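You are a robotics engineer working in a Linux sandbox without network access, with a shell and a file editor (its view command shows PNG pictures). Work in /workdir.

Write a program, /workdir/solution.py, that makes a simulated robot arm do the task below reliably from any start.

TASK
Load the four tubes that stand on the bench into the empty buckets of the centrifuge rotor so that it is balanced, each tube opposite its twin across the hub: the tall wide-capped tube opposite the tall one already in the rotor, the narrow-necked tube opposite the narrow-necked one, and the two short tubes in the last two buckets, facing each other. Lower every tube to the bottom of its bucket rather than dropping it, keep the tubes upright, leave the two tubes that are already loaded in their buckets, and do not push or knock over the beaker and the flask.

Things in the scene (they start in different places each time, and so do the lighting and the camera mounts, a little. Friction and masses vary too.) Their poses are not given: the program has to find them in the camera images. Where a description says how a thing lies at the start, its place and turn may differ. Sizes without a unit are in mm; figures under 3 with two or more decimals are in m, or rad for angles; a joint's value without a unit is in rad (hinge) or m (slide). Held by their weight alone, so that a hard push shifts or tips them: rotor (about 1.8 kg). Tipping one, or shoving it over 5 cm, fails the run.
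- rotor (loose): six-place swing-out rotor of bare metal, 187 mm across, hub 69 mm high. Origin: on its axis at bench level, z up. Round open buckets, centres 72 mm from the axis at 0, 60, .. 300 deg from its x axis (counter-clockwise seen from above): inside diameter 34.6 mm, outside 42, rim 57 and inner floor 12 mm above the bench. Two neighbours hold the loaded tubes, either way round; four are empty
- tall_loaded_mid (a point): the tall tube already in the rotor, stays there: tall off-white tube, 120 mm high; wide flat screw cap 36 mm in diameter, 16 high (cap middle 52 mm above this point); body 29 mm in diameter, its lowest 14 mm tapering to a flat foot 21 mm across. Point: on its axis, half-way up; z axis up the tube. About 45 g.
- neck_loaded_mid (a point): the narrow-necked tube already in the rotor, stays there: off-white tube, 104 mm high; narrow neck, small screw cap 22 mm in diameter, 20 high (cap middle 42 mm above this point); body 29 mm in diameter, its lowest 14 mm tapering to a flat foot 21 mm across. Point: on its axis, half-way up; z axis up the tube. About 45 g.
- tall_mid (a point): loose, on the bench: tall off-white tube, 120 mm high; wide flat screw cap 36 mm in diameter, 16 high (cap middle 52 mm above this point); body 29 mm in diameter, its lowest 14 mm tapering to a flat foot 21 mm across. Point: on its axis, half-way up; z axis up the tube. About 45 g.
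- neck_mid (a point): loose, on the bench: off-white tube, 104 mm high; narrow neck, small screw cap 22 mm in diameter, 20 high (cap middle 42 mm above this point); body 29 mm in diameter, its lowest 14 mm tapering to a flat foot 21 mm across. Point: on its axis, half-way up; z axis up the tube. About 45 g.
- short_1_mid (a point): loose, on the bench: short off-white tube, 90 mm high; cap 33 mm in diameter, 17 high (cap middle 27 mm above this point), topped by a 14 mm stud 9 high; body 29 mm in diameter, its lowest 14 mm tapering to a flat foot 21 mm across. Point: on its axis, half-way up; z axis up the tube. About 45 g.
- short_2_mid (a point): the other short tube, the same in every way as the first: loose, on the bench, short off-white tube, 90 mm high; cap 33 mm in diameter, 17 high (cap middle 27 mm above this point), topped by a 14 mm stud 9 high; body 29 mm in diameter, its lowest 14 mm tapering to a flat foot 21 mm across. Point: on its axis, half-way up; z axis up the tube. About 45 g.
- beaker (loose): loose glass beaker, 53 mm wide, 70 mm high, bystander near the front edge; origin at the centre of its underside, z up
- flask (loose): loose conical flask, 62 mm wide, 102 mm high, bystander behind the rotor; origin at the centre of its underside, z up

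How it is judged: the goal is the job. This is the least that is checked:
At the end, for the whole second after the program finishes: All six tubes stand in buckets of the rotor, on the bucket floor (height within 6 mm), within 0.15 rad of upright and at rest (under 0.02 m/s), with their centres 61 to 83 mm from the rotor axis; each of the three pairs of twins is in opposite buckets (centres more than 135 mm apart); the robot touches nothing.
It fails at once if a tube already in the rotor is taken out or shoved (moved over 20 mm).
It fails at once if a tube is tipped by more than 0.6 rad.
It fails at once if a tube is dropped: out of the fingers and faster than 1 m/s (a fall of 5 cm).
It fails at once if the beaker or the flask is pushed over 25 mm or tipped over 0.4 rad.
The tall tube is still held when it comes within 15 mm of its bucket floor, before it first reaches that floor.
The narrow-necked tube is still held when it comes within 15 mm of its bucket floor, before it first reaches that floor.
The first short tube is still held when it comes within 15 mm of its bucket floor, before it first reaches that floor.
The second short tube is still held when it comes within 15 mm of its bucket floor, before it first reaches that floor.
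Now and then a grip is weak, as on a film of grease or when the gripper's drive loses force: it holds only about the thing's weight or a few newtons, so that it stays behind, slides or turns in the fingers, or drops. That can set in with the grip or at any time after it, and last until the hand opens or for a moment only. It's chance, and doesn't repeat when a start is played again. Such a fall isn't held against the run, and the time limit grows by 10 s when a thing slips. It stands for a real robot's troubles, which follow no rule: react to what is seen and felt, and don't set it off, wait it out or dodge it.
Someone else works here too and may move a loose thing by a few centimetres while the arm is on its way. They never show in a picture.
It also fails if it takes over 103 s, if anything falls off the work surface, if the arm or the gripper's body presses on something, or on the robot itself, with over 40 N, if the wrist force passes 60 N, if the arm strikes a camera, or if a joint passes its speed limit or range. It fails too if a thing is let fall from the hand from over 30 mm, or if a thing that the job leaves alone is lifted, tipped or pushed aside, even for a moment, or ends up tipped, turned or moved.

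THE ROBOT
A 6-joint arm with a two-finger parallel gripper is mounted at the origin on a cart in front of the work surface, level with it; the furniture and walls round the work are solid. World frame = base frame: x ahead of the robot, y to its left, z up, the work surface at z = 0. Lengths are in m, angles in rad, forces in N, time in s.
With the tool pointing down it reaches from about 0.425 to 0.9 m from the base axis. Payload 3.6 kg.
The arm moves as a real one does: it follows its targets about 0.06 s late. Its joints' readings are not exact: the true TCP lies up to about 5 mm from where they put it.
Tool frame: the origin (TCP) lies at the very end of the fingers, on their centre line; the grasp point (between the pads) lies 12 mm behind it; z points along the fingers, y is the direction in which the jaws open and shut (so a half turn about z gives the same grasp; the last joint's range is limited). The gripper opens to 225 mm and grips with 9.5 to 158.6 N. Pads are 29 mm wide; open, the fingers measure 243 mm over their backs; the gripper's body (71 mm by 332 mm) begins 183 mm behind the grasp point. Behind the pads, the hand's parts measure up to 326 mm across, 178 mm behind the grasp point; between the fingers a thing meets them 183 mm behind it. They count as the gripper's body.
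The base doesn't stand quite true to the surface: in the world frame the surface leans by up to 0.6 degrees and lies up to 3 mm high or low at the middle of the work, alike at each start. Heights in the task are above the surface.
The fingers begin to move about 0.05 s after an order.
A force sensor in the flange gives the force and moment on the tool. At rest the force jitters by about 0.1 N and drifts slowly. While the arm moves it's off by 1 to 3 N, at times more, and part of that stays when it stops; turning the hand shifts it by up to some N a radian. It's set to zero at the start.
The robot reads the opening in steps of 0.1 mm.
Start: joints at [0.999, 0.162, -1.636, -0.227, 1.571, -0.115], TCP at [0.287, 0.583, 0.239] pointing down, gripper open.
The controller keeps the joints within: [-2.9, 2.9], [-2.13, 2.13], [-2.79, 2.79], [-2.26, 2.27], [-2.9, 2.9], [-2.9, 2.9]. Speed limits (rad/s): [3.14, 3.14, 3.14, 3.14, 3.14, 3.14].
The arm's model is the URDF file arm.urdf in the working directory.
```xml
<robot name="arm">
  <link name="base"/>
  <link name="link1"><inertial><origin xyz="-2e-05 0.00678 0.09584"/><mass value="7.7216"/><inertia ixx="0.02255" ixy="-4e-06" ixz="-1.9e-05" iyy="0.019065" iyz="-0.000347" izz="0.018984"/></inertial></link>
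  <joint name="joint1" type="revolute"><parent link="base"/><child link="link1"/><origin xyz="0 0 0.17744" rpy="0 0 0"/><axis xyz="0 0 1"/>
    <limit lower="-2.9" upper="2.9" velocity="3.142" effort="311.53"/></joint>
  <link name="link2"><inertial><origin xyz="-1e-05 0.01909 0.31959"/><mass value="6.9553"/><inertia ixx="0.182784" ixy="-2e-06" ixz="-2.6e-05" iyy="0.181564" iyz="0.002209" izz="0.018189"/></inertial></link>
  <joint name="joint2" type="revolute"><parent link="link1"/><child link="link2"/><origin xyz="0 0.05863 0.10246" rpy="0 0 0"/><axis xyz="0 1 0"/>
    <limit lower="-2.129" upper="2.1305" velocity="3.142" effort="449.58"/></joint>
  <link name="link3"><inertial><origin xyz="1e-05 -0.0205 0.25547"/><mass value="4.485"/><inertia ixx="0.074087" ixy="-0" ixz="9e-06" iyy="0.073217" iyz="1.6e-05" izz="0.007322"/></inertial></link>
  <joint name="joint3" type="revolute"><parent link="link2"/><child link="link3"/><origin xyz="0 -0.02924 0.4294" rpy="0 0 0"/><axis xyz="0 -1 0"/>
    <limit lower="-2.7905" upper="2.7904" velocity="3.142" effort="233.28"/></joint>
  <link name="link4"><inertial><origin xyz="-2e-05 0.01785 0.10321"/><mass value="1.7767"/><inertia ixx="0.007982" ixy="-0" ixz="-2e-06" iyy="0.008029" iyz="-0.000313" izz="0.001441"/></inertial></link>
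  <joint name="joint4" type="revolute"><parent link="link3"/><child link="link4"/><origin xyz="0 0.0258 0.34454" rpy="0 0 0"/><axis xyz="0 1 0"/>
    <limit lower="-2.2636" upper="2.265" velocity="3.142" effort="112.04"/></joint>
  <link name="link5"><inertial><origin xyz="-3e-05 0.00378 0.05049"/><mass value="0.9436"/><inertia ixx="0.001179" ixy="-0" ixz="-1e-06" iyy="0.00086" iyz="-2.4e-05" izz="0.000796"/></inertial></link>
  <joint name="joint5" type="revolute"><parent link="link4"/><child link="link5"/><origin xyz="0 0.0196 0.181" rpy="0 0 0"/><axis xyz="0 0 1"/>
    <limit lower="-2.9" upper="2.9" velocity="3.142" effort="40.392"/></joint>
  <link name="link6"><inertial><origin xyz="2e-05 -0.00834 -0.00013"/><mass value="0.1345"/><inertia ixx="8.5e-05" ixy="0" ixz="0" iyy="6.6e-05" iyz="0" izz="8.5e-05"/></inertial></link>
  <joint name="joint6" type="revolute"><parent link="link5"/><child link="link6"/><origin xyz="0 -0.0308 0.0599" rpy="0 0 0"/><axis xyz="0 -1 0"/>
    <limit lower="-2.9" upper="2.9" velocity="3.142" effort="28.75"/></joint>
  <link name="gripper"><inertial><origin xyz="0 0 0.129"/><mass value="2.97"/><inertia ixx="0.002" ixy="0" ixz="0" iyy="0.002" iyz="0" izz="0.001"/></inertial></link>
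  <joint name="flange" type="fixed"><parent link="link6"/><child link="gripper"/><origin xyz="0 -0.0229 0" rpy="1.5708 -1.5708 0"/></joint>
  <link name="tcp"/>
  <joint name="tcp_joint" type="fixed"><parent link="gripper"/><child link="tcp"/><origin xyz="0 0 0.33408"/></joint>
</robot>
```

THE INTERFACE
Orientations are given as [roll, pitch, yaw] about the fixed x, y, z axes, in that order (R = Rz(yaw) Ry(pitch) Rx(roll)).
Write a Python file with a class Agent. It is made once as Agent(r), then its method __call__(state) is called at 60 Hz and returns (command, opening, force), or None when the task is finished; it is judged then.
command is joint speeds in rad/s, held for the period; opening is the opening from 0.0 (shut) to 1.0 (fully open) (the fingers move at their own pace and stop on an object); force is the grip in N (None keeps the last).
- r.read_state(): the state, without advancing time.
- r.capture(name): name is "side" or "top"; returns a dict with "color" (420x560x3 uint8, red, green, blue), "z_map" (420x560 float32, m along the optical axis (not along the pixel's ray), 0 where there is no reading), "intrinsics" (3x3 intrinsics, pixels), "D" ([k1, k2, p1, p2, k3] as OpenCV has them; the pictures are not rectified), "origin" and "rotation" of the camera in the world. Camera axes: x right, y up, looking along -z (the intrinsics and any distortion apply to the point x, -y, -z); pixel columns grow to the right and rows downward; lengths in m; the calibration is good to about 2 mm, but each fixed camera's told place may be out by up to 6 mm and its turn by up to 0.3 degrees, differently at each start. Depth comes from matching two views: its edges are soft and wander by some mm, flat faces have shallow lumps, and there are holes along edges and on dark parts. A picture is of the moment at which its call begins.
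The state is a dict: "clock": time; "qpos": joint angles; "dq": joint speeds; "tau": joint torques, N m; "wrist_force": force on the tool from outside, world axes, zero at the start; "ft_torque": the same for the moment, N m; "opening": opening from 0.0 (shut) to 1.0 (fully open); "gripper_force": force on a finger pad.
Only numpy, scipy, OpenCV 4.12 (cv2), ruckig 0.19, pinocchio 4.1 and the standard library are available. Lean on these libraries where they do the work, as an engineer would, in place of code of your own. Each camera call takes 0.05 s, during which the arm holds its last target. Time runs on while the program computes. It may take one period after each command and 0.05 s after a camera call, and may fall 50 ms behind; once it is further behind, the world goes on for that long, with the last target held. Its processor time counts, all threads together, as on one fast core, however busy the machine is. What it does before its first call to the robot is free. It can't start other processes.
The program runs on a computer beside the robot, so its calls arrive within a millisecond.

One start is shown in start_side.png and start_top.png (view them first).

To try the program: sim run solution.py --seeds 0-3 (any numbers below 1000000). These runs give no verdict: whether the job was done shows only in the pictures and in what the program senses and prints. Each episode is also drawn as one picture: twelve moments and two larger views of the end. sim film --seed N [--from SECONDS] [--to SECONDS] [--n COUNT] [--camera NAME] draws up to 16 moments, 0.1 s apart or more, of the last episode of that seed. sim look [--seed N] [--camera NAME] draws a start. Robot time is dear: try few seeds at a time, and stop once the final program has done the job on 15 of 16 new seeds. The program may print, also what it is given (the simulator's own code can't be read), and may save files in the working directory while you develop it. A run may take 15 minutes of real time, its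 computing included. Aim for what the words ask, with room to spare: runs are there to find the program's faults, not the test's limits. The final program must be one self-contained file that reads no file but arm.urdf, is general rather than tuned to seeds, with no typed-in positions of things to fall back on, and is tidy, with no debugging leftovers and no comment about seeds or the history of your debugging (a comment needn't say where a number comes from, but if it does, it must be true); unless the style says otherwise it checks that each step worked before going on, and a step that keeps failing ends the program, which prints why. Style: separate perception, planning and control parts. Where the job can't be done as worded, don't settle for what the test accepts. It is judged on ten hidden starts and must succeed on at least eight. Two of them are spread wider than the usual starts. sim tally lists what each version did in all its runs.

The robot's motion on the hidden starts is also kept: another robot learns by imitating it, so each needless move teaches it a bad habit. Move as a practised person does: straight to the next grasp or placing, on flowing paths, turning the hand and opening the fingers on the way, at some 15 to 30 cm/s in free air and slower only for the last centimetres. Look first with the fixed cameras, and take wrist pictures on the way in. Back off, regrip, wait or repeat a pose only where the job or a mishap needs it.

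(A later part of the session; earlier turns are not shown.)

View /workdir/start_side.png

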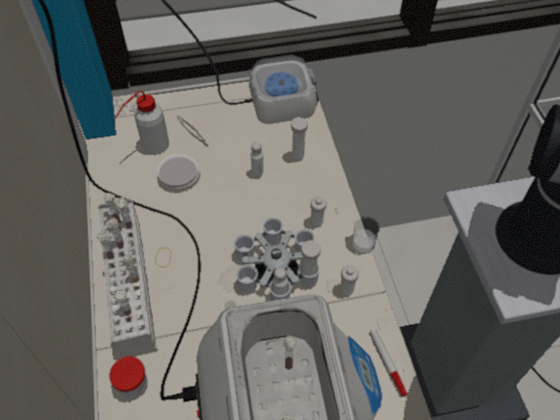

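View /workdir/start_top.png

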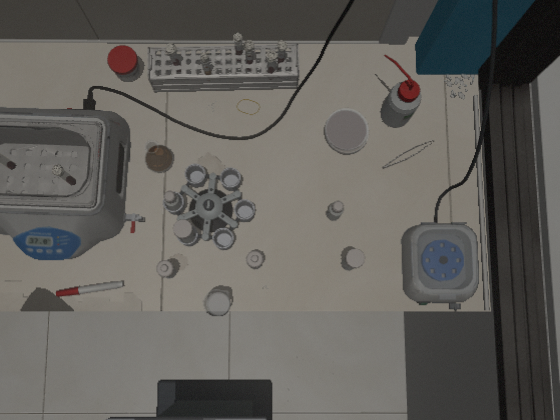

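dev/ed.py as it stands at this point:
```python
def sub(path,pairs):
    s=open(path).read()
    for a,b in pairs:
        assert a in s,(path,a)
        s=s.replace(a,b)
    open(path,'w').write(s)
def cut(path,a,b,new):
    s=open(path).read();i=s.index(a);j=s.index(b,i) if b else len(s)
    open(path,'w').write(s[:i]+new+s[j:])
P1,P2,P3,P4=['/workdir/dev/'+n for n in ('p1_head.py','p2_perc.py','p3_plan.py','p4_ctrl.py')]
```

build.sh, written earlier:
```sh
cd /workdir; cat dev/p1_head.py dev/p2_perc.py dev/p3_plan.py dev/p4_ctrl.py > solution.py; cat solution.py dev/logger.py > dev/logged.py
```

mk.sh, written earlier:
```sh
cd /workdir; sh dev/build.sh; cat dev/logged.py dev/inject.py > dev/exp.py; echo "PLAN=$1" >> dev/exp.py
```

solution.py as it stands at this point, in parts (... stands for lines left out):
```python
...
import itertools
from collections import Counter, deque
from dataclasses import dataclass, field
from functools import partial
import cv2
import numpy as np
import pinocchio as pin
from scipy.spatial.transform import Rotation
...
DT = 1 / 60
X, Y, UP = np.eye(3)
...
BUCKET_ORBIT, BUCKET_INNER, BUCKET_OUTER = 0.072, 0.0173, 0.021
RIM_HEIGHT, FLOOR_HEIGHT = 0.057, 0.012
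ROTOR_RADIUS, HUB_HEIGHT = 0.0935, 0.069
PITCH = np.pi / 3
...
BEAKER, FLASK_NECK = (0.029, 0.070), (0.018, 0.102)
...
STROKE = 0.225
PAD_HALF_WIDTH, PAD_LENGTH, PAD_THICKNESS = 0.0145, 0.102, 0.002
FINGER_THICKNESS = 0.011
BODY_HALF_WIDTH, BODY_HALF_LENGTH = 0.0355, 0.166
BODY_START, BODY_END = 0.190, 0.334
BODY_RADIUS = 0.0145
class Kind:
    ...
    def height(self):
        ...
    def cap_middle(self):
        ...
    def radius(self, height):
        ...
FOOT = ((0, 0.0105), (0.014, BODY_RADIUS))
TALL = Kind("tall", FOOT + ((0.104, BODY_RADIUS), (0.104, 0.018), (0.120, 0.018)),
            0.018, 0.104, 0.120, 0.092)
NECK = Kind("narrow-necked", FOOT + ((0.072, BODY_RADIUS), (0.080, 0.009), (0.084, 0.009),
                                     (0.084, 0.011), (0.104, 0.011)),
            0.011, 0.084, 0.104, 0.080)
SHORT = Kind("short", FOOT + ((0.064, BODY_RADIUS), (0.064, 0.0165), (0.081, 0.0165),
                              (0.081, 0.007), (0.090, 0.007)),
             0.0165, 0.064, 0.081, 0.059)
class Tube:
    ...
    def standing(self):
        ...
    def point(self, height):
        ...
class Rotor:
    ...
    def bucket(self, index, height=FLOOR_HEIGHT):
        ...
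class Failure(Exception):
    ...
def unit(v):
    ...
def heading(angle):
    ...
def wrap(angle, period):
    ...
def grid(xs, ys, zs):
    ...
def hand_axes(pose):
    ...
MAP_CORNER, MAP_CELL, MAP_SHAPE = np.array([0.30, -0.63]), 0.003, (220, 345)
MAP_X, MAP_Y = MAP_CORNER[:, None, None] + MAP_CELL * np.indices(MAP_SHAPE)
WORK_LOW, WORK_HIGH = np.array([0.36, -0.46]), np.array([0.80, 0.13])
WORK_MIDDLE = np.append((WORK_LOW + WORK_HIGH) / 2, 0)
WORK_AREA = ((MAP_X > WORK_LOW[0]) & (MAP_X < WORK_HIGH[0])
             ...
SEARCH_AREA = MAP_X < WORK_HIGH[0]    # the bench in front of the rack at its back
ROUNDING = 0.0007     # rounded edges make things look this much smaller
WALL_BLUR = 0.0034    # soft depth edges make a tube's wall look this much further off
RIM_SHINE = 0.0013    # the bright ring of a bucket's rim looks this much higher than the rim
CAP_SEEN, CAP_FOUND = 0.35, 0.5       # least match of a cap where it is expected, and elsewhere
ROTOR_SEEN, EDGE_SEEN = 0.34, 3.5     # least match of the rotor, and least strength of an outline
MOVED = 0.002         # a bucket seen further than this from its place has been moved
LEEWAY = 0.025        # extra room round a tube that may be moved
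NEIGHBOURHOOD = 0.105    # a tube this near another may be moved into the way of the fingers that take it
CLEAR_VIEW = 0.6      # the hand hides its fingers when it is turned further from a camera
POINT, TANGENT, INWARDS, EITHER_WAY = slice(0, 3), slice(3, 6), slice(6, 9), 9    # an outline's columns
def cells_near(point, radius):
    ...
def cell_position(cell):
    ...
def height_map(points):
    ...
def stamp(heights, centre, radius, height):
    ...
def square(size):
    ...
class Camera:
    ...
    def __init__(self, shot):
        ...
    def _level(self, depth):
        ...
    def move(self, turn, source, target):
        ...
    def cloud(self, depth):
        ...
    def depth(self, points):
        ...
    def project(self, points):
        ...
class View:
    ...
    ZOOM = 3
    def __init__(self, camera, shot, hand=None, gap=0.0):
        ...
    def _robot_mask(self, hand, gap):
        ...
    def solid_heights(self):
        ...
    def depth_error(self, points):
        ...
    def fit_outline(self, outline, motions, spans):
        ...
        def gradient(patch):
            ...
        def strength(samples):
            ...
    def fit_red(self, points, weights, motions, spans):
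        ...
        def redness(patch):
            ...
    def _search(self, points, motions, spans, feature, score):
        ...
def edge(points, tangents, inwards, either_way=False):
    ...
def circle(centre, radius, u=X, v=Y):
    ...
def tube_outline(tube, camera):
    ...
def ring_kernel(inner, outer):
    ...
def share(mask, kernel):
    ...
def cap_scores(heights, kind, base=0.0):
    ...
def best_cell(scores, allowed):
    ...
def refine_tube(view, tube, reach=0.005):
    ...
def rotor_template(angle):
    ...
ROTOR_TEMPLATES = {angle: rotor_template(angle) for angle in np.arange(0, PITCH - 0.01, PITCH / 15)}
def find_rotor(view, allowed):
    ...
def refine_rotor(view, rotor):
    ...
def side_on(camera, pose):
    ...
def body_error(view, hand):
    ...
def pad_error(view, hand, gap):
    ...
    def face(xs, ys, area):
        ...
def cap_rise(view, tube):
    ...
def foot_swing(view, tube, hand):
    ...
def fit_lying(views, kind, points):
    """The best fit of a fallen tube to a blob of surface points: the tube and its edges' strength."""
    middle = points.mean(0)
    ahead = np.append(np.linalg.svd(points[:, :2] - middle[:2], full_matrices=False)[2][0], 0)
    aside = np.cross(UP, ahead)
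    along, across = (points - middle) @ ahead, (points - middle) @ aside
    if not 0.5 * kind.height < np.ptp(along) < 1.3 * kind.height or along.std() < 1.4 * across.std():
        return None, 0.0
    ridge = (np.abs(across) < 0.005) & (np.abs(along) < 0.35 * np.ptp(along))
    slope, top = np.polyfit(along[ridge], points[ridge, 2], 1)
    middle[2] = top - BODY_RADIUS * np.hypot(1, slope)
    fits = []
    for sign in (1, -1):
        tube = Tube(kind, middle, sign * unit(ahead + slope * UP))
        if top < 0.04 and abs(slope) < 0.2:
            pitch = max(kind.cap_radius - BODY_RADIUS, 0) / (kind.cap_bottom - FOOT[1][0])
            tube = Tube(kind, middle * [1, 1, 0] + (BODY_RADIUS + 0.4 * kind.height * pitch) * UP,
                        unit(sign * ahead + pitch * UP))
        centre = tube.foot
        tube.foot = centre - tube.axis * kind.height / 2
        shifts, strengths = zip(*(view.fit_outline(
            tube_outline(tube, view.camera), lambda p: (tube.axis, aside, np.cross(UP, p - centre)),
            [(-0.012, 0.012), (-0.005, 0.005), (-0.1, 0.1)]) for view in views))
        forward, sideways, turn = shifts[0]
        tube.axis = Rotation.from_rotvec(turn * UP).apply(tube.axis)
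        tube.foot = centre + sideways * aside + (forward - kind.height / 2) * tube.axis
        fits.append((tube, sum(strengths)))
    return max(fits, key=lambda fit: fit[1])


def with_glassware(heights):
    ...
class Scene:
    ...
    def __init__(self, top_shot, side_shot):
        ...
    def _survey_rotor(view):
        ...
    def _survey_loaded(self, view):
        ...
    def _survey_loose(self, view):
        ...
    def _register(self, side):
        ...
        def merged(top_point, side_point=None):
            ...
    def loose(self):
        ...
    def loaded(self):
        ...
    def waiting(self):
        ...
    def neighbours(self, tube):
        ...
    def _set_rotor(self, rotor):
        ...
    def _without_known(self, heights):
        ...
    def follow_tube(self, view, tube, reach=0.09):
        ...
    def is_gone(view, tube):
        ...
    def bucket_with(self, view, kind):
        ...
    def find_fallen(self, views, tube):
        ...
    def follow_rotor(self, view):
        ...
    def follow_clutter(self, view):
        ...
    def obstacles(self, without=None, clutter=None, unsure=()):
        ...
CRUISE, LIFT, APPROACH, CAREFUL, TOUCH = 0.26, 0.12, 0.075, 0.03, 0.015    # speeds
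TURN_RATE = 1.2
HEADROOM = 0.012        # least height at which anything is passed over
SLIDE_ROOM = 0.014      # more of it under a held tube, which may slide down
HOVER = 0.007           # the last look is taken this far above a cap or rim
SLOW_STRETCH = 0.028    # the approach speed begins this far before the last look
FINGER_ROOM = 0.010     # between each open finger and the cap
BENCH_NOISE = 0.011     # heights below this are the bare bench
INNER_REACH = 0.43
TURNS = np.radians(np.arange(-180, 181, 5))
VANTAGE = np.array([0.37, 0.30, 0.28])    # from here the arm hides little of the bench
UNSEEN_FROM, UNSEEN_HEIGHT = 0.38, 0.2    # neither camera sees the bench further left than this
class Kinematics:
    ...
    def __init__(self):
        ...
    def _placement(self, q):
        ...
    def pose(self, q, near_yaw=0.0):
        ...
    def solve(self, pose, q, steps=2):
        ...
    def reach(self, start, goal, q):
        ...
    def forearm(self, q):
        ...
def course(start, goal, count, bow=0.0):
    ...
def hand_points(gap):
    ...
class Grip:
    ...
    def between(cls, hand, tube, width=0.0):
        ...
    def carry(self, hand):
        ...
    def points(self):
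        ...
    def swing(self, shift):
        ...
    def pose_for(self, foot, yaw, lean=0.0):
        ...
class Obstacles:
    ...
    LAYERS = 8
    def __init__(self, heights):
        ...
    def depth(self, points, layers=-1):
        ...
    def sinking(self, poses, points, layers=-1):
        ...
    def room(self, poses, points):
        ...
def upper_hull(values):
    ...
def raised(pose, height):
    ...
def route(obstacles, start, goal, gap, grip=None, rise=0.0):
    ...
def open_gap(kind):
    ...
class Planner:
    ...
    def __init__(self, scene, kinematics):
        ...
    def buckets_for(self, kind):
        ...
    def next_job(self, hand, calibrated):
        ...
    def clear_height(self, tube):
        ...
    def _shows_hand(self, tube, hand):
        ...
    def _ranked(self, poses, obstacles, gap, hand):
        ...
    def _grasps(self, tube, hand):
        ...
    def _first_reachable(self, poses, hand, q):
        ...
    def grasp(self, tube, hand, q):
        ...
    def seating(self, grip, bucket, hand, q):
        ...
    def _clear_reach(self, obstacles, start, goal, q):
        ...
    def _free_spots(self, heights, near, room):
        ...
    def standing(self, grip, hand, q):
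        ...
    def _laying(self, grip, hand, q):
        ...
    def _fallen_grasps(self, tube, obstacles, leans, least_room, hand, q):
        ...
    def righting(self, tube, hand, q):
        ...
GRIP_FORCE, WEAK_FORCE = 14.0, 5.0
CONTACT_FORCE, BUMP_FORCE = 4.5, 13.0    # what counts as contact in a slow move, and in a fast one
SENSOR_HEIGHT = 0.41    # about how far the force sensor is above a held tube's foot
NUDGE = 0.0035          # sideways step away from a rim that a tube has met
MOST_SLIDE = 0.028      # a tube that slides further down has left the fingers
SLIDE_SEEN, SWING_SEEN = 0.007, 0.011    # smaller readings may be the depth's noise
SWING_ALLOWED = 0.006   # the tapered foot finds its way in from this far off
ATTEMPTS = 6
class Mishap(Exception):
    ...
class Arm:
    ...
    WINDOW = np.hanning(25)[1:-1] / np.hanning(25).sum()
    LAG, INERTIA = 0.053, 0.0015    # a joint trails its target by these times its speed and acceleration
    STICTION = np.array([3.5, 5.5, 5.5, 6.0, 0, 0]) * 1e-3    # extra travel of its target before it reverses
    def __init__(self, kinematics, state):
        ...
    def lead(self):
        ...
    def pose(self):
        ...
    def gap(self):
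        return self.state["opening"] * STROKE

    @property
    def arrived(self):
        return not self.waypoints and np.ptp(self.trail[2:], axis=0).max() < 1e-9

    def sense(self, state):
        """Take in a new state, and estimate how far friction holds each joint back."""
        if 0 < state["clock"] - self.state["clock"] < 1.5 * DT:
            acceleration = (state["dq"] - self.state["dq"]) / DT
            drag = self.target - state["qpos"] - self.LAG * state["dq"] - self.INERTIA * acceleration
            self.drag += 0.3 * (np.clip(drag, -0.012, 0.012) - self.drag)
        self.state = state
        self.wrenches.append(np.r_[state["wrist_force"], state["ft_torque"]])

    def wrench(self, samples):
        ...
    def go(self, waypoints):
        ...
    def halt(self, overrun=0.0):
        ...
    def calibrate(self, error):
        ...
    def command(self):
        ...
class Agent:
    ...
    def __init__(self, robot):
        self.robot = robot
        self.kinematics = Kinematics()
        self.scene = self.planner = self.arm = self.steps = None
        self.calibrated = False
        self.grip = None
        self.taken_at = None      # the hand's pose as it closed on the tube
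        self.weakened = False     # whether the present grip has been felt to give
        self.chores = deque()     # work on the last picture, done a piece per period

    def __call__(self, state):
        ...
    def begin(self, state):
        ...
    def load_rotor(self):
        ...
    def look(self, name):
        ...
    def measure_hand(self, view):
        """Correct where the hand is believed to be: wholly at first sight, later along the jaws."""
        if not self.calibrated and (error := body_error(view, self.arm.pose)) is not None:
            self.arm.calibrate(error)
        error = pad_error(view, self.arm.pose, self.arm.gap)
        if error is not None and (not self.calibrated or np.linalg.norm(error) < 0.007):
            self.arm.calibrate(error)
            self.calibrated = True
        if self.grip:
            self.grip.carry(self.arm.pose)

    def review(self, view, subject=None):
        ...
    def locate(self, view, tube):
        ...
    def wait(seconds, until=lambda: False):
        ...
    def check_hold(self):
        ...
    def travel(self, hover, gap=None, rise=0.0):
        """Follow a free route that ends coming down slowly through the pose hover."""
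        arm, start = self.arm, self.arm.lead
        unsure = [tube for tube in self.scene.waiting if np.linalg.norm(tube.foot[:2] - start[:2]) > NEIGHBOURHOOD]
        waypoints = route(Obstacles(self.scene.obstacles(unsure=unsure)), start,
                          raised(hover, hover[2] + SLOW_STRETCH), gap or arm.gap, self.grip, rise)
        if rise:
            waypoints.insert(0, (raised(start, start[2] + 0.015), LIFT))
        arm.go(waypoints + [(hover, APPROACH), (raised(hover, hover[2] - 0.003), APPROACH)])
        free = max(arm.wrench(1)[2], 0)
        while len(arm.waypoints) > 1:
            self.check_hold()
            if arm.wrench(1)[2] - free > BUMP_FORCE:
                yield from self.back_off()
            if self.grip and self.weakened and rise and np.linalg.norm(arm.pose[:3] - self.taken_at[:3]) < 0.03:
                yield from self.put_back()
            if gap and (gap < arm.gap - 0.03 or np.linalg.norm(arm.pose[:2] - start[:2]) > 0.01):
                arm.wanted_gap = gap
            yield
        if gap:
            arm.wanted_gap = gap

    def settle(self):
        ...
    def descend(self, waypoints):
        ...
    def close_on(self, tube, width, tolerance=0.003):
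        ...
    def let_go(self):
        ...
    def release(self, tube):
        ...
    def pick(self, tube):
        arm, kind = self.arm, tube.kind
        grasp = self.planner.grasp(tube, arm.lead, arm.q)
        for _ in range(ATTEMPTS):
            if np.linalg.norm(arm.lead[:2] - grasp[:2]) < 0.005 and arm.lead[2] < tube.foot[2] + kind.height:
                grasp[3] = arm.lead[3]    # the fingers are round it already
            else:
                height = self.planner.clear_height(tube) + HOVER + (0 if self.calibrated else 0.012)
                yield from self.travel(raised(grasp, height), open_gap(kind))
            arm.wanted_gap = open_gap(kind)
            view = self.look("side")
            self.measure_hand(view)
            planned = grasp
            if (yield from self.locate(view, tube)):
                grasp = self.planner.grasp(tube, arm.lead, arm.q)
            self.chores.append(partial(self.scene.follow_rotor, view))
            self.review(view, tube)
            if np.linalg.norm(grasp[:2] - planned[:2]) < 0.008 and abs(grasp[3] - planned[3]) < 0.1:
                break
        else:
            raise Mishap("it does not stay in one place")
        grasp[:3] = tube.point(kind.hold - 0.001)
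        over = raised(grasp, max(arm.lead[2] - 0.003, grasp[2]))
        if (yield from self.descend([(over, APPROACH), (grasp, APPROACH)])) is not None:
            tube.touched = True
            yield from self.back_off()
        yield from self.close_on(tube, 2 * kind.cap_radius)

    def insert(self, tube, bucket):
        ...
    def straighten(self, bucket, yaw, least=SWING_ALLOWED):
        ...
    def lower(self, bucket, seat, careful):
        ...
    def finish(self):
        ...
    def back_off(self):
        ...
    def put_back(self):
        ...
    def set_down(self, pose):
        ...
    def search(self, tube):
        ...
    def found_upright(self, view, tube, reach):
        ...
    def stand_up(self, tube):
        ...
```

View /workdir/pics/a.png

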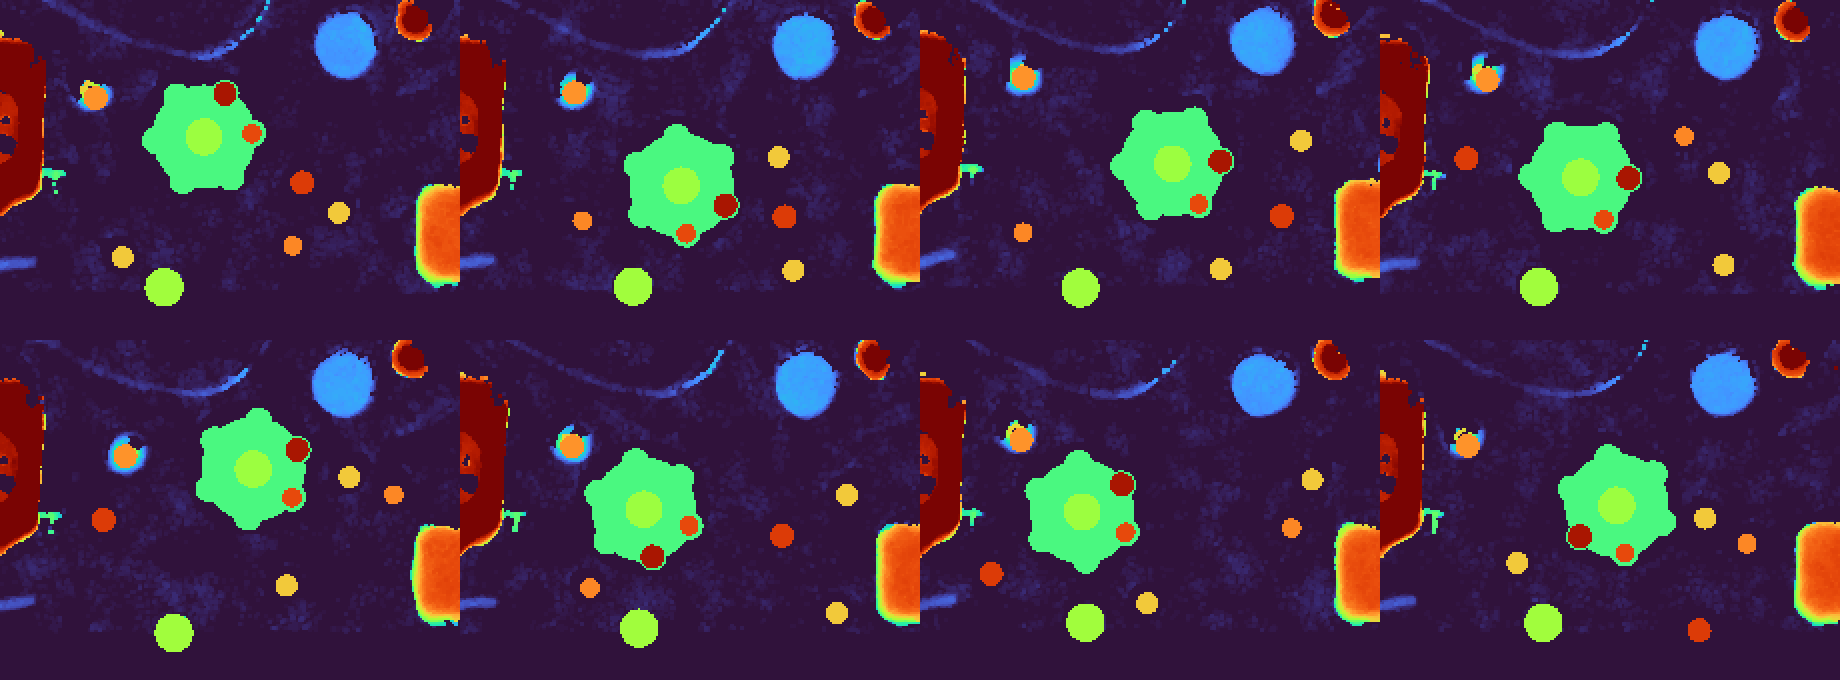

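```bash
cd /workdir/dev && cat > e3.py <<'E'
from ed import *
sub(P4,[
('''        free = max(arm.wrench(1)[2], 0)
''',''),
('''            if arm.wrench(1)[2] - free > BUMP_FORCE:
''','''            if arm.bumped:
'''),
('''    def sense(self, state):''','''    @property
    def bumped(self):
        return (self.wrench(1) - self.wrench(self.wrenches.maxlen))[2] > BUMP_FORCE

    def sense(self, state):'''),
('4.5, 13.0','4.5, 12.0'),
('''        self.calibrated = False
''','''        self.calibrated = False
        self.rest_yaw = 0.0       # the hand's turn at the start
'''),
])
sub(P2,[
('''    if not 0.5 * kind.height < np.ptp(along) < 1.3 * kind.height or along.std() < 1.4 * across.std():
        return None, 0.0
    ridge = (np.abs(across) < 0.005) & (np.abs(along) < 0.35 * np.ptp(along))
''','''    ridge = (np.abs(across) < 0.005) & (np.abs(along) < 0.35 * np.ptp(along))
    if not 0.5 < np.ptp(along) / kind.height < 1.3 or along.std() < 1.4 * across.std() or ridge.sum() < 10:
        return None, 0.0
'''),
])
open('/workdir/dev/inject.py','a').write('''
_Inj = Agent
class Agent(_Inj):
    picks = 0
    def pick(s, tube):
        s.picks += 1
        if PLAN.get(('bump', s.picks)):
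            print('INJECT bump')
            g = s.planner.grasp(tube, s.arm.lead, s.arm.q)
            tube.foot = tube.foot + (open_gap(tube.kind) / 2 + 0.003) * hand_axes(g)[:, 1]
            yield from s.travel(np.r_[tube.foot[:2], tube.kind.height - 0.02, g[3:]], open_gap(tube.kind))
        yield from super().pick(tube)
''')
E
python3 e3.py && cd .. && sh dev/mk.sh "{('bump',2):1,1:('stay',),4:('drop',0.03)}" && sim run dev/exp.py --seeds 5
```

```text
seed 5: ran (58.13 s, 0.4 s of it while the program computed)
  peaks (forces smoothed over 0.04 s; joint_speed as a share of its limit): {'wrist_N': 31.47, 'joint_speed': 0.66}
  printed:
    [2.92 bod [-0.11 -0.23 -3.5 ]] [2.92 pad [-2.52  1.24 -0.  ]] 3.06 clutter 38 0.0 0.363 -0.336
    INJECT ('stay',)
    4.28 grip short 32.6 view 0.05
    The short tube: it slipped out of the fingers.
    5.03 follow short True [442.75  50.3    0.  ] [-4.55  2.33  0.  ]
    INJECT bump
    5.58 HIGH [-15.51   4.12  66.29] [0.47 0.04 0.09 1.12 0.  ] 295781
    5.59 HIGH [ 0.99  3.95 50.22] [0.47 0.04 0.09 1.12 0.  ] 295781
    6.26 follow short True [464.77  39.81   0.  ] [-26.34  12.45   0.  ]
    6.28 clutter 40 0.028 0.363 -0.334
    The short tube: the hand met something on its way down.
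    [6.78 pad [ 0.25 -0.12  0.  ]] 6.91 clutter 40 0.028 0.363 -0.334
    7.99 grip short 32.6 view 0.05
    [9.28 pad [ 1.12 -0.42  0.  ]] [9.28 cap ('short', 4.0)] [9.28 foo ('short', 1.4)] 9.39 clutter 39 0.028 0.363 -0.336
    10.51 descend [-2.36  1.43 11.21  0.43  1.01 -0.05] [ 0.21 -0.28  3.84]
    [12.26 pad [ 2.78 -1.05  0.  ]] 12.38 clutter 38 0.0 0.363 -0.336
    13.49 grip short 32.7 view 0.13
    [14.86 pad [-3.19  1.21 -0.  ]] [14.86 cap ('short', 4.2)] [14.86 foo ('short', -0.9)] 14.96 clutter 38 0.0 0.363 -0.336
    16.12 descend [-2.83  1.12  9.14  0.72  1.24 -0.02] [ 0.26 -0.37  3.51]
    [17.81 pad [ 2.44 -0.92  0.  ]] 17.91 clutter 39 0.028 0.363 -0.336
    INJECT ('drop', 0.03)
    18.99 grip narro 21.7 view 0.06
    now [ 0.45 -0.29  0.16  1.21  0.  ]
    The narrow-necked tube: it slipped out of the fingers.
    The narrow-necked tube: it has fallen over.
    27.79 grip narro 28.8 view 0.34
    30.39 descend [-3.53  2.91 15.65  0.56  1.36 -0.06] [0.38 0.31 5.88]
    The narrow-necked tube: it has fallen over.
    38.56 grip narro 21.6 view 1.42
    41.56 descend [-0.95  0.1   8.26  1.48 -1.32  0.21] [0.62 0.16 7.07]
    41.66 clutter 36 0.0 0.363 -0.338
    [41.77 pad None] 41.77 follow narrow-necked True [ 517.48 -197.15   -0.  ] [1.05 0.35 0.  ]
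    41.88 clutter 39 0.027 0.363 -0.336
    42.33 descend [ 2.22  0.04  5.23  0.67 -1.23 -0.13] [-0.16 -0.83  7.39]
    42.98 follow narrow-necked True [ 518.53 -196.81    0.  ] [-0.08  1.87  0.  ]
    42.99 clutter 38 0.0 0.363 -0.336
    The narrow-necked tube: the hand met something on its way down.
    [43.83 pad [ 0.47 -0.18  0.  ]] 43.92 clutter 38 0.0 0.363 -0.336
    45.01 grip narro 21.8 view 0.11
    46.41 WEAK 4.52
    46.46 weak over 16.45
    [46.67 pad [-3.19  1.25 -0.  ]] [46.67 cap ('narro', -3.6)] [46.67 foo ('narro', 2.1)] 46.76 clutter 38 0.0 0.363 -0.336
    48.62 descend [-3.55  1.11 10.35  0.31  0.53 -0.02] [ 0.12 -0.02  8.15]
    [50.73 pad [ 3.82 -0.76  0.  ]] 50.81 clutter 39 0.028 0.363 -0.336
    51.92 grip tall 35.4 view 0.09
    [54.26 pad [-4.06  1.19 -0.  ]] [54.26 cap ('tall', 3.4)] [54.26 foo ('tall', -5.6)] 54.33 clutter 39 0.028 0.363 -0.336
    55.86 descend None [-0.06 -0.18 -0.03]
    [55.86 cap ('tall', -0.9)] [56.66 cap None] [56.66 cap ('narro', -1.7)] [56.66 cap ('tall', 0.8)] [56.66 cap None] [56.66 cap ('short', 1.4)] [56.66 cap ('short', 2.2)] The rotor is loaded and balanced.
    gaps [(0.0, 0.392), (23.0, 0.117), (23.5, 0.117), (24.0, 0.117), (33.6, 0.117), (34.1, 0.117), (34.6, 0.117)] end 56.66 log 295781
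seed 5 drawn, picture: /workdir/pics/film_34_5.png
1 run
```

```bash
cd /workdir/dev && cat > e4.py <<'E'
from ed import *
sub(P4,[
('''            if np.linalg.norm(arm.lead[:2] - grasp[:2]) < 0.005 and arm.lead[2] < tube.foot[2] + kind.height:
                grasp[3] = arm.lead[3]    # the fingers are round it already
''','''            lead = arm.lead
            if np.linalg.norm(lead[:2] - grasp[:2]) < 0.005 and lead[2] < tube.point(kind.height)[2] and abs(lead[4]) < 0.1:
                grasp[3] = lead[3]    # the fingers are round it already
'''),
('np.linalg.norm(error) < 0.007','np.linalg.norm(error) < 0.01'),
])
sub(P4,[('''            lead = arm.lead
            if np.linalg.norm(lead[:2] - grasp[:2]) < 0.005 and lead[2] < tube.point(kind.height)[2] and abs(lead[4]) < 0.1:
                grasp[3] = lead[3]    # the fingers are round it already
''','''            dx, dy, dz = arm.lead[:3] - tube.point(kind.height)
            if np.hypot(dx, dy) < 0.005 and dz < 0 and abs(arm.lead[4]) < 0.1:    # the fingers are round it already
                grasp[3] = arm.lead[3]
''')])
E
python3 e4.py && cd .. && sh dev/build.sh && python3 - <<'E'
import ast,re,collections
s=open('/workdir/solution.py').read()
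print(len(s.splitlines()),'lines'); print([(i+1,len(l)) for i,l in enumerate(s.splitlines()) if len(l)>120])
c=collections.Counter(re.findall(r'[A-Za-z_][A-Za-z_0-9]*',s))
t=ast.parse(s)
names=set()
for n in ast.walk(t):
    if isinstance(n,(ast.FunctionDef,ast.ClassDef)): names.add(n.name)
    if isinstance(n,ast.Name) and isinstance(n.ctx,ast.Store): names.add(n.id)
    if isinstance(n,ast.Attribute) and isinstance(n.ctx,ast.Store): names.add(n.attr)
    if isinstance(n,ast.alias): names.add((n.asname or n.name))
    if isinstance(n,ast.arg): names.add(n.arg)
print([n for n in names if c[n]<2])
for f in ast.walk(t):
    if isinstance(f,ast.FunctionDef):
        st={n.id for n in ast.walk(f) if isinstance(n,ast.Name) and isinstance(n.ctx,ast.Store)}|{a.arg for a in f.args.args}
        ld={n.id for n in ast.walk(f) if isinstance(n,ast.Name) and isinstance(n.ctx,ast.Load)}
        if st-ld-{'_','self'}: print(f.name,st-ld)
E
sed -n 205,222p dev/p2_perc.py; sed -n '/^    # Looking/,/^    def insert/p' dev/p4_ctrl.py
```

View /workdir/pics/film_34_5.png

```text
1551 lines
[]
['__call__', 'Agent']
    sight = unit(camera.origin - tube.point(kind.height / 2))
    side = unit(np.cross(tube.axis, sight))
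    front = np.cross(side, tube.axis)
    parts = []
    for height, radius in sorted({kind.profile[0], (kind.cap_top, kind.cap_radius), kind.profile[-1]}):
        ring = circle(tube.point(height), radius - ROUNDING, side, front)
        # Only the near edge of a top is sure to be brighter inside: it has the tube's wall below it.
        ring[:, EITHER_WAY] = (ring[:, INWARDS] @ front > 0) | (height == 0) | (not tube.standing)
        parts.append(ring)
    heights = np.arange(0.002, kind.cap_top, 0.0025 / max(sight @ front, 0.1))
    for flank in (side, -side):
        points = tube.point(heights) + (kind.radius(heights)[:, None] - ROUNDING) * flank
        parts.append(edge(points, tube.axis, -flank, either_way=True))
    outline = np.vstack(parts)
    rays = outline[:, None, POINT] - tube.foot + np.arange(0.003, 0.12, 0.003)[:, None] * sight
    inside = np.hypot(rays @ side, rays @ front) < kind.radius(rays @ tube.axis) - ROUNDING - 0.0003
    return outline[~inside.any(1)]

    # Looking

    def look(self, name):
        self.chores.clear()
        return View(self.scene.cameras[name], self.robot.capture(name), self.arm.pose, self.arm.gap)

    def measure_hand(self, view):
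        """Correct where the hand is believed to be: wholly at first sight, later along the jaws."""
        if not self.calibrated and (error := body_error(view, self.arm.pose)) is not None:
            self.arm.calibrate(error)
        error = pad_error(view, self.arm.pose, self.arm.gap)
        if error is not None and (not self.calibrated or np.linalg.norm(error) < 0.01):
            self.arm.calibrate(error)
            self.calibrated = True
        if self.grip:
            self.grip.carry(self.arm.pose)

    def review(self, view, subject=None):
        """Have the coming periods look whether things other than the subject have been moved."""
        self.chores.extend(partial(self.scene.follow_tube, view, tube)
                           for tube in self.scene.waiting if tube is not subject)
        self.chores.append(partial(self.scene.follow_clutter, view))

    def locate(self, view, tube):
        """Look for a tube and its neighbours from above it. Returns whether any of them has been moved."""
        scene, neighbours = self.scene, self.scene.neighbours(tube)
        before = {each: each.foot for each in [tube, *neighbours]}
        for other in neighbours:
            scene.follow_tube(view, other)
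        if not scene.follow_tube(view, tube):
            yield
            above = self.look("top")
            if not scene.follow_tube(above, tube) and (scene.is_gone(view, tube) or scene.is_gone(above, tube)):
                tube.lost = True
                self.arm.go([])
                raise Mishap("it is no longer in its place")
        return any(np.linalg.norm(each.foot - foot) > 0.006 for each, foot in before.items())

    # Moving

    @staticmethod
    def wait(seconds, until=lambda: False):
        for _ in range(round(seconds / DT)):
            if until():
                return
            yield

    def check_hold(self):
        """Note whether the grip gives, and stop if the tube has left the fingers."""
        arm = self.arm
        if not self.grip:
            return
        if arm.gap < self.grip.width - 0.003:
            tube = self.let_go()
            tube.foot, tube.axis, tube.lost = tube.foot * [1, 1, 0], UP.copy(), True
            if np.linalg.norm(arm.pose[:2] - self.taken_at[:2]) < 0.02:
                arm.halt(0.01)
            elif arm.waypoints and arm.waypoints[0][1] < CRUISE:
                arm.halt()
            arm.go([])
            raise Mishap("it slipped out of the fingers")
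        self.weakened |= arm.state["gripper_force"] < WEAK_FORCE

    def travel(self, hover, gap=None, rise=0.0):
        """Follow a free route that ends coming down slowly through the pose hover."""
        arm, start = self.arm, self.arm.lead
        unsure = [tube for tube in self.scene.waiting if np.linalg.norm(tube.foot[:2] - start[:2]) > NEIGHBOURHOOD]
        waypoints = route(Obstacles(self.scene.obstacles(unsure=unsure)), start,
                          raised(hover, hover[2] + SLOW_STRETCH), gap or arm.gap, self.grip, rise)
        if rise:
            waypoints.insert(0, (raised(start, start[2] + 0.015), LIFT))
        arm.go(waypoints + [(hover, APPROACH), (raised(hover, hover[2] - 0.003), APPROACH)])
        while len(arm.waypoints) > 1:
            self.check_hold()
            if arm.bumped:
                yield from self.back_off()
            if self.grip and self.weakened and rise and np.linalg.norm(arm.pose[:3] - self.taken_at[:3]) < 0.03:
                yield from self.put_back()
            if gap and (gap < arm.gap - 0.03 or np.linalg.norm(arm.pose[:2] - start[:2]) > 0.01):
                arm.wanted_gap = gap
            yield
        if gap:
            arm.wanted_gap = gap

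    def settle(self):
        for _ in self.wait(8.0, lambda: self.arm.arrived):
            self.check_hold()
            yield

    def descend(self, waypoints):
        """Follow waypoints down until the hand meets something. Returns the wrench felt, or None."""
        arm = self.arm
        arm.go(waypoints)
        for _ in self.wait(0.15):    # the jolt of a camera call dies away
            self.check_hold()
            yield
        free = arm.wrench(4)
        while not arm.arrived:
            self.check_hold()
            if (arm.wrench(2) - free)[2] > CONTACT_FORCE:
                arm.halt()
                return arm.wrench(1) - free
            yield
        return None

    def close_on(self, tube, width, tolerance=0.003):
        arm = self.arm
        arm.wanted_gap, tube.touched = 0.0, True
        # The joints jerk as they reverse, so the hand starts upwards before it holds the tube.
        arm.go([(raised(arm.lead, arm.lead[2] + 0.002), TOUCH)])
        gaps = deque([np.inf] * 4, maxlen=4)
        for _ in self.wait(1.5, lambda: arm.gap < width + tolerance and gaps[0] - arm.gap < 0.0003):
            gaps.append(arm.gap)
            yield
        if abs(arm.gap - width) > tolerance:
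            yield from self.release(tube)
            raise Mishap("the fingers did not close on it as expected")
        self.taken_at, self.weakened, tube.held = raised(arm.lead, arm.pose[2]), False, True
        self.grip = Grip.between(arm.pose, tube, arm.gap)

    def let_go(self):
        tube, self.grip = self.grip.tube, None
        self.arm.wanted_gap, tube.held = open_gap(tube.kind) - 0.004, False
        return tube

    def release(self, tube):
        """Open the fingers, and meanwhile look at the tubes that are still to be taken."""
        if self.grip:
            self.let_go()
        self.arm.wanted_gap = open_gap(tube.kind) - 0.004
        yield
        self.review(self.look("top"), tube)    # this camera sees what the hand hides from the other
        yield from self.wait(1.0, lambda: self.arm.gap > self.arm.wanted_gap - 0.008 and not self.chores)
        if self.arm.gap < self.arm.wanted_gap - 0.008:
            raise Failure("the fingers do not open")

    # The steps of the job

    def pick(self, tube):
        arm, kind = self.arm, tube.kind
        grasp = self.planner.grasp(tube, arm.lead, arm.q)
        for _ in range(ATTEMPTS):
            dx, dy, dz = arm.lead[:3] - tube.point(kind.height)
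            if np.hypot(dx, dy) < 0.005 and dz < 0 and abs(arm.lead[4]) < 0.1:    # the fingers are round it already
                grasp[3] = arm.lead[3]
            else:
                height = self.planner.clear_height(tube) + HOVER + (0 if self.calibrated else 0.012)
                yield from self.travel(raised(grasp, height), open_gap(kind))
            arm.wanted_gap = open_gap(kind)
            view = self.look("side")
            self.measure_hand(view)
            planned = grasp
            if (yield from self.locate(view, tube)):
                grasp = self.planner.grasp(tube, arm.lead, arm.q)
            self.chores.append(partial(self.scene.follow_rotor, view))
            self.review(view, tube)
            if np.linalg.norm(grasp[:2] - planned[:2]) < 0.008 and abs(grasp[3] - planned[3]) < 0.1:
                break
        else:
            raise Mishap("it does not stay in one place")
        grasp[:3] = tube.point(kind.hold - 0.001)
        over = raised(grasp, max(arm.lead[2] - 0.003, grasp[2]))
        if (yield from self.descend([(over, APPROACH), (grasp, APPROACH)])) is not None:
            tube.touched = True
            yield from self.back_off()
        yield from self.close_on(tube, 2 * kind.cap_radius)

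    def insert(self, tube, bucket):
```

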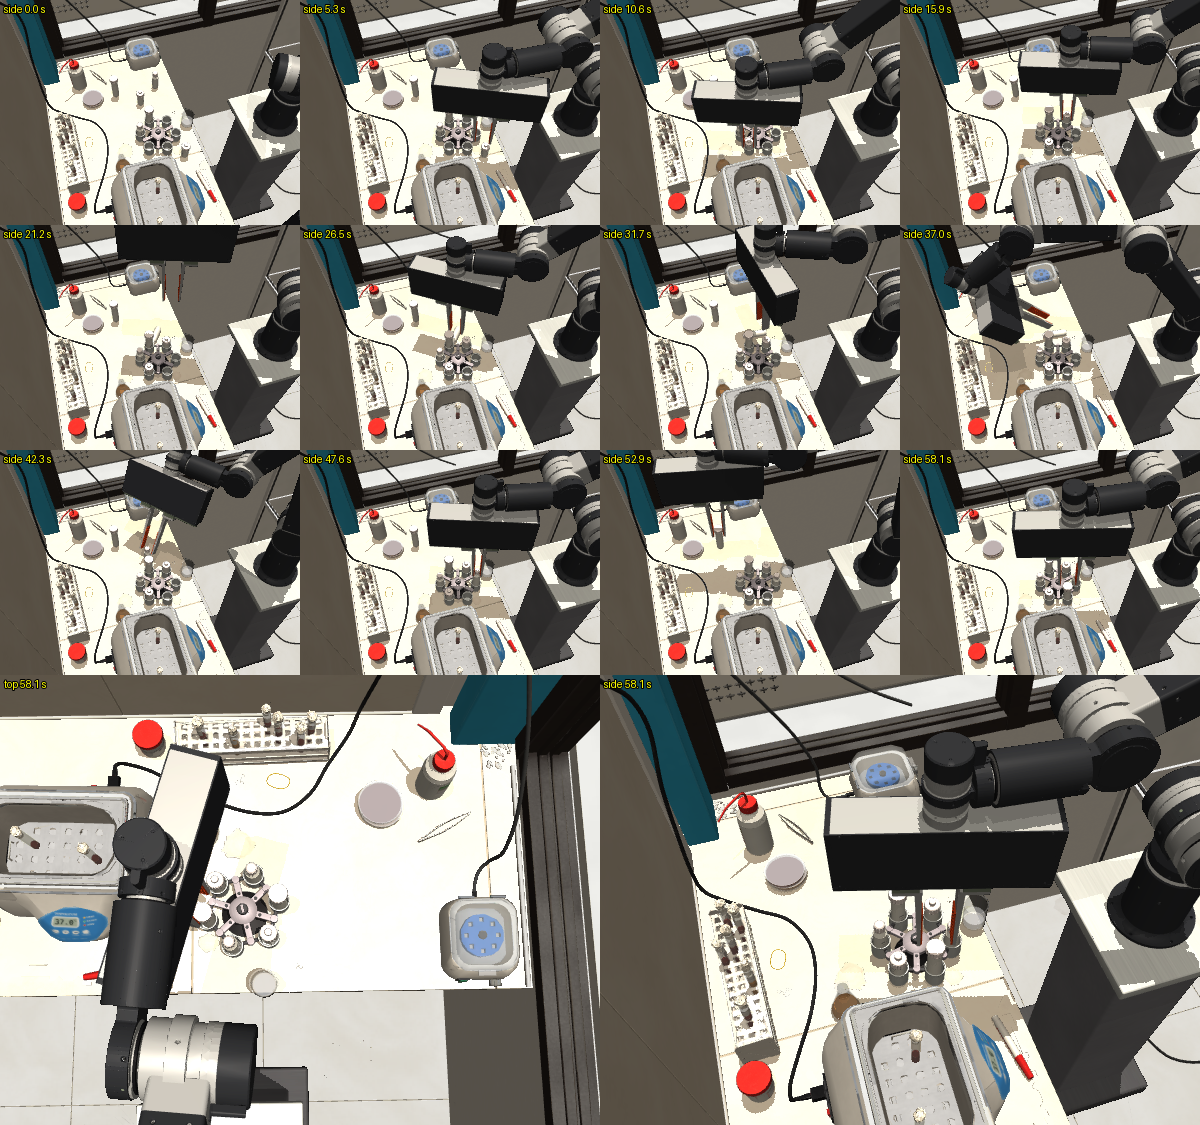

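```bash
cd /workdir/dev && cat > e5.py <<'E'
from ed import *
sub(P4,[
('''        for other in neighbours:
            scene.follow_tube(view, other)
        if not scene.follow_tube(view, tube):
''','''        seen = scene.follow_tube(view, tube)
        for other in neighbours:
            scene.follow_tube(view, other)
        if not seen:
'''),
('"""Look for a tube and its neighbours from above it. Returns','"""Look for the tube below the hand and for its neighbours. Returns'),
('''    def settle(self):
''','''    def settle(self):
        """Wait until the hand has come to rest."""
'''),
('''    def pick(self, tube):
''','''    def pick(self, tube):
        """Go to a standing tube, look at it again on the way down, and take it by its cap."""
'''),
('''    def insert(self, tube, bucket):
''','''    def insert(self, tube, bucket):
        """Carry the held tube to its bucket, look how it hangs, seat it and let it go."""
'''),
])
E
python3 e5.py && cd .. && sh dev/build.sh && wc -l solution.py dev/p?_*.py && awk 'length>120' solution.py; sim run solution.py --seeds 100-103
```

```text
  1555 solution.py
   131 dev/p1_head.py
   600 dev/p2_perc.py
   326 dev/p3_plan.py
   498 dev/p4_ctrl.py
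  3110 total
seed 100: ran (26.28 s, 0.28 s of it while the program computed)
  peaks (forces smoothed over 0.04 s; joint_speed as a share of its limit): {'wrist_N': 7.35, 'joint_speed': 0.3}
  printed:
    The rotor is loaded and balanced.
seed 101: ran (24.98 s, 0.28 s of it while the program computed)
  peaks (forces smoothed over 0.04 s; joint_speed as a share of its limit): {'wrist_N': 7.83, 'joint_speed': 0.29}
  printed:
    The rotor is loaded and balanced.
seed 102: ran (27.12 s, 0.29 s of it while the program computed)
  peaks (forces smoothed over 0.04 s; joint_speed as a share of its limit): {'wrist_N': 6.55, 'joint_speed': 0.29}; upsets: ['tall was moved 26 mm at 2.1 s']
  printed:
    The rotor is loaded and balanced.
seed 103: ran (27.03 s, 0.27 s of it while the program computed)
  peaks (forces smoothed over 0.04 s; joint_speed as a share of its limit): {'wrist_N': 14.0, 'joint_speed': 0.3}; upsets: ['tall was moved 18 mm at 9.7 s']
  printed:
    The short tube: the grip gave as it was lifted.
    The rotor is loaded and balanced.
seed 100 drawn, picture: /workdir/pics/film_38_100.png
seed 101 drawn, picture: /workdir/pics/film_38_101.png
seed 102 drawn, picture: /workdir/pics/film_38_102.png
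seed 103 drawn, picture: /workdir/pics/film_38_103.png
4 run
```

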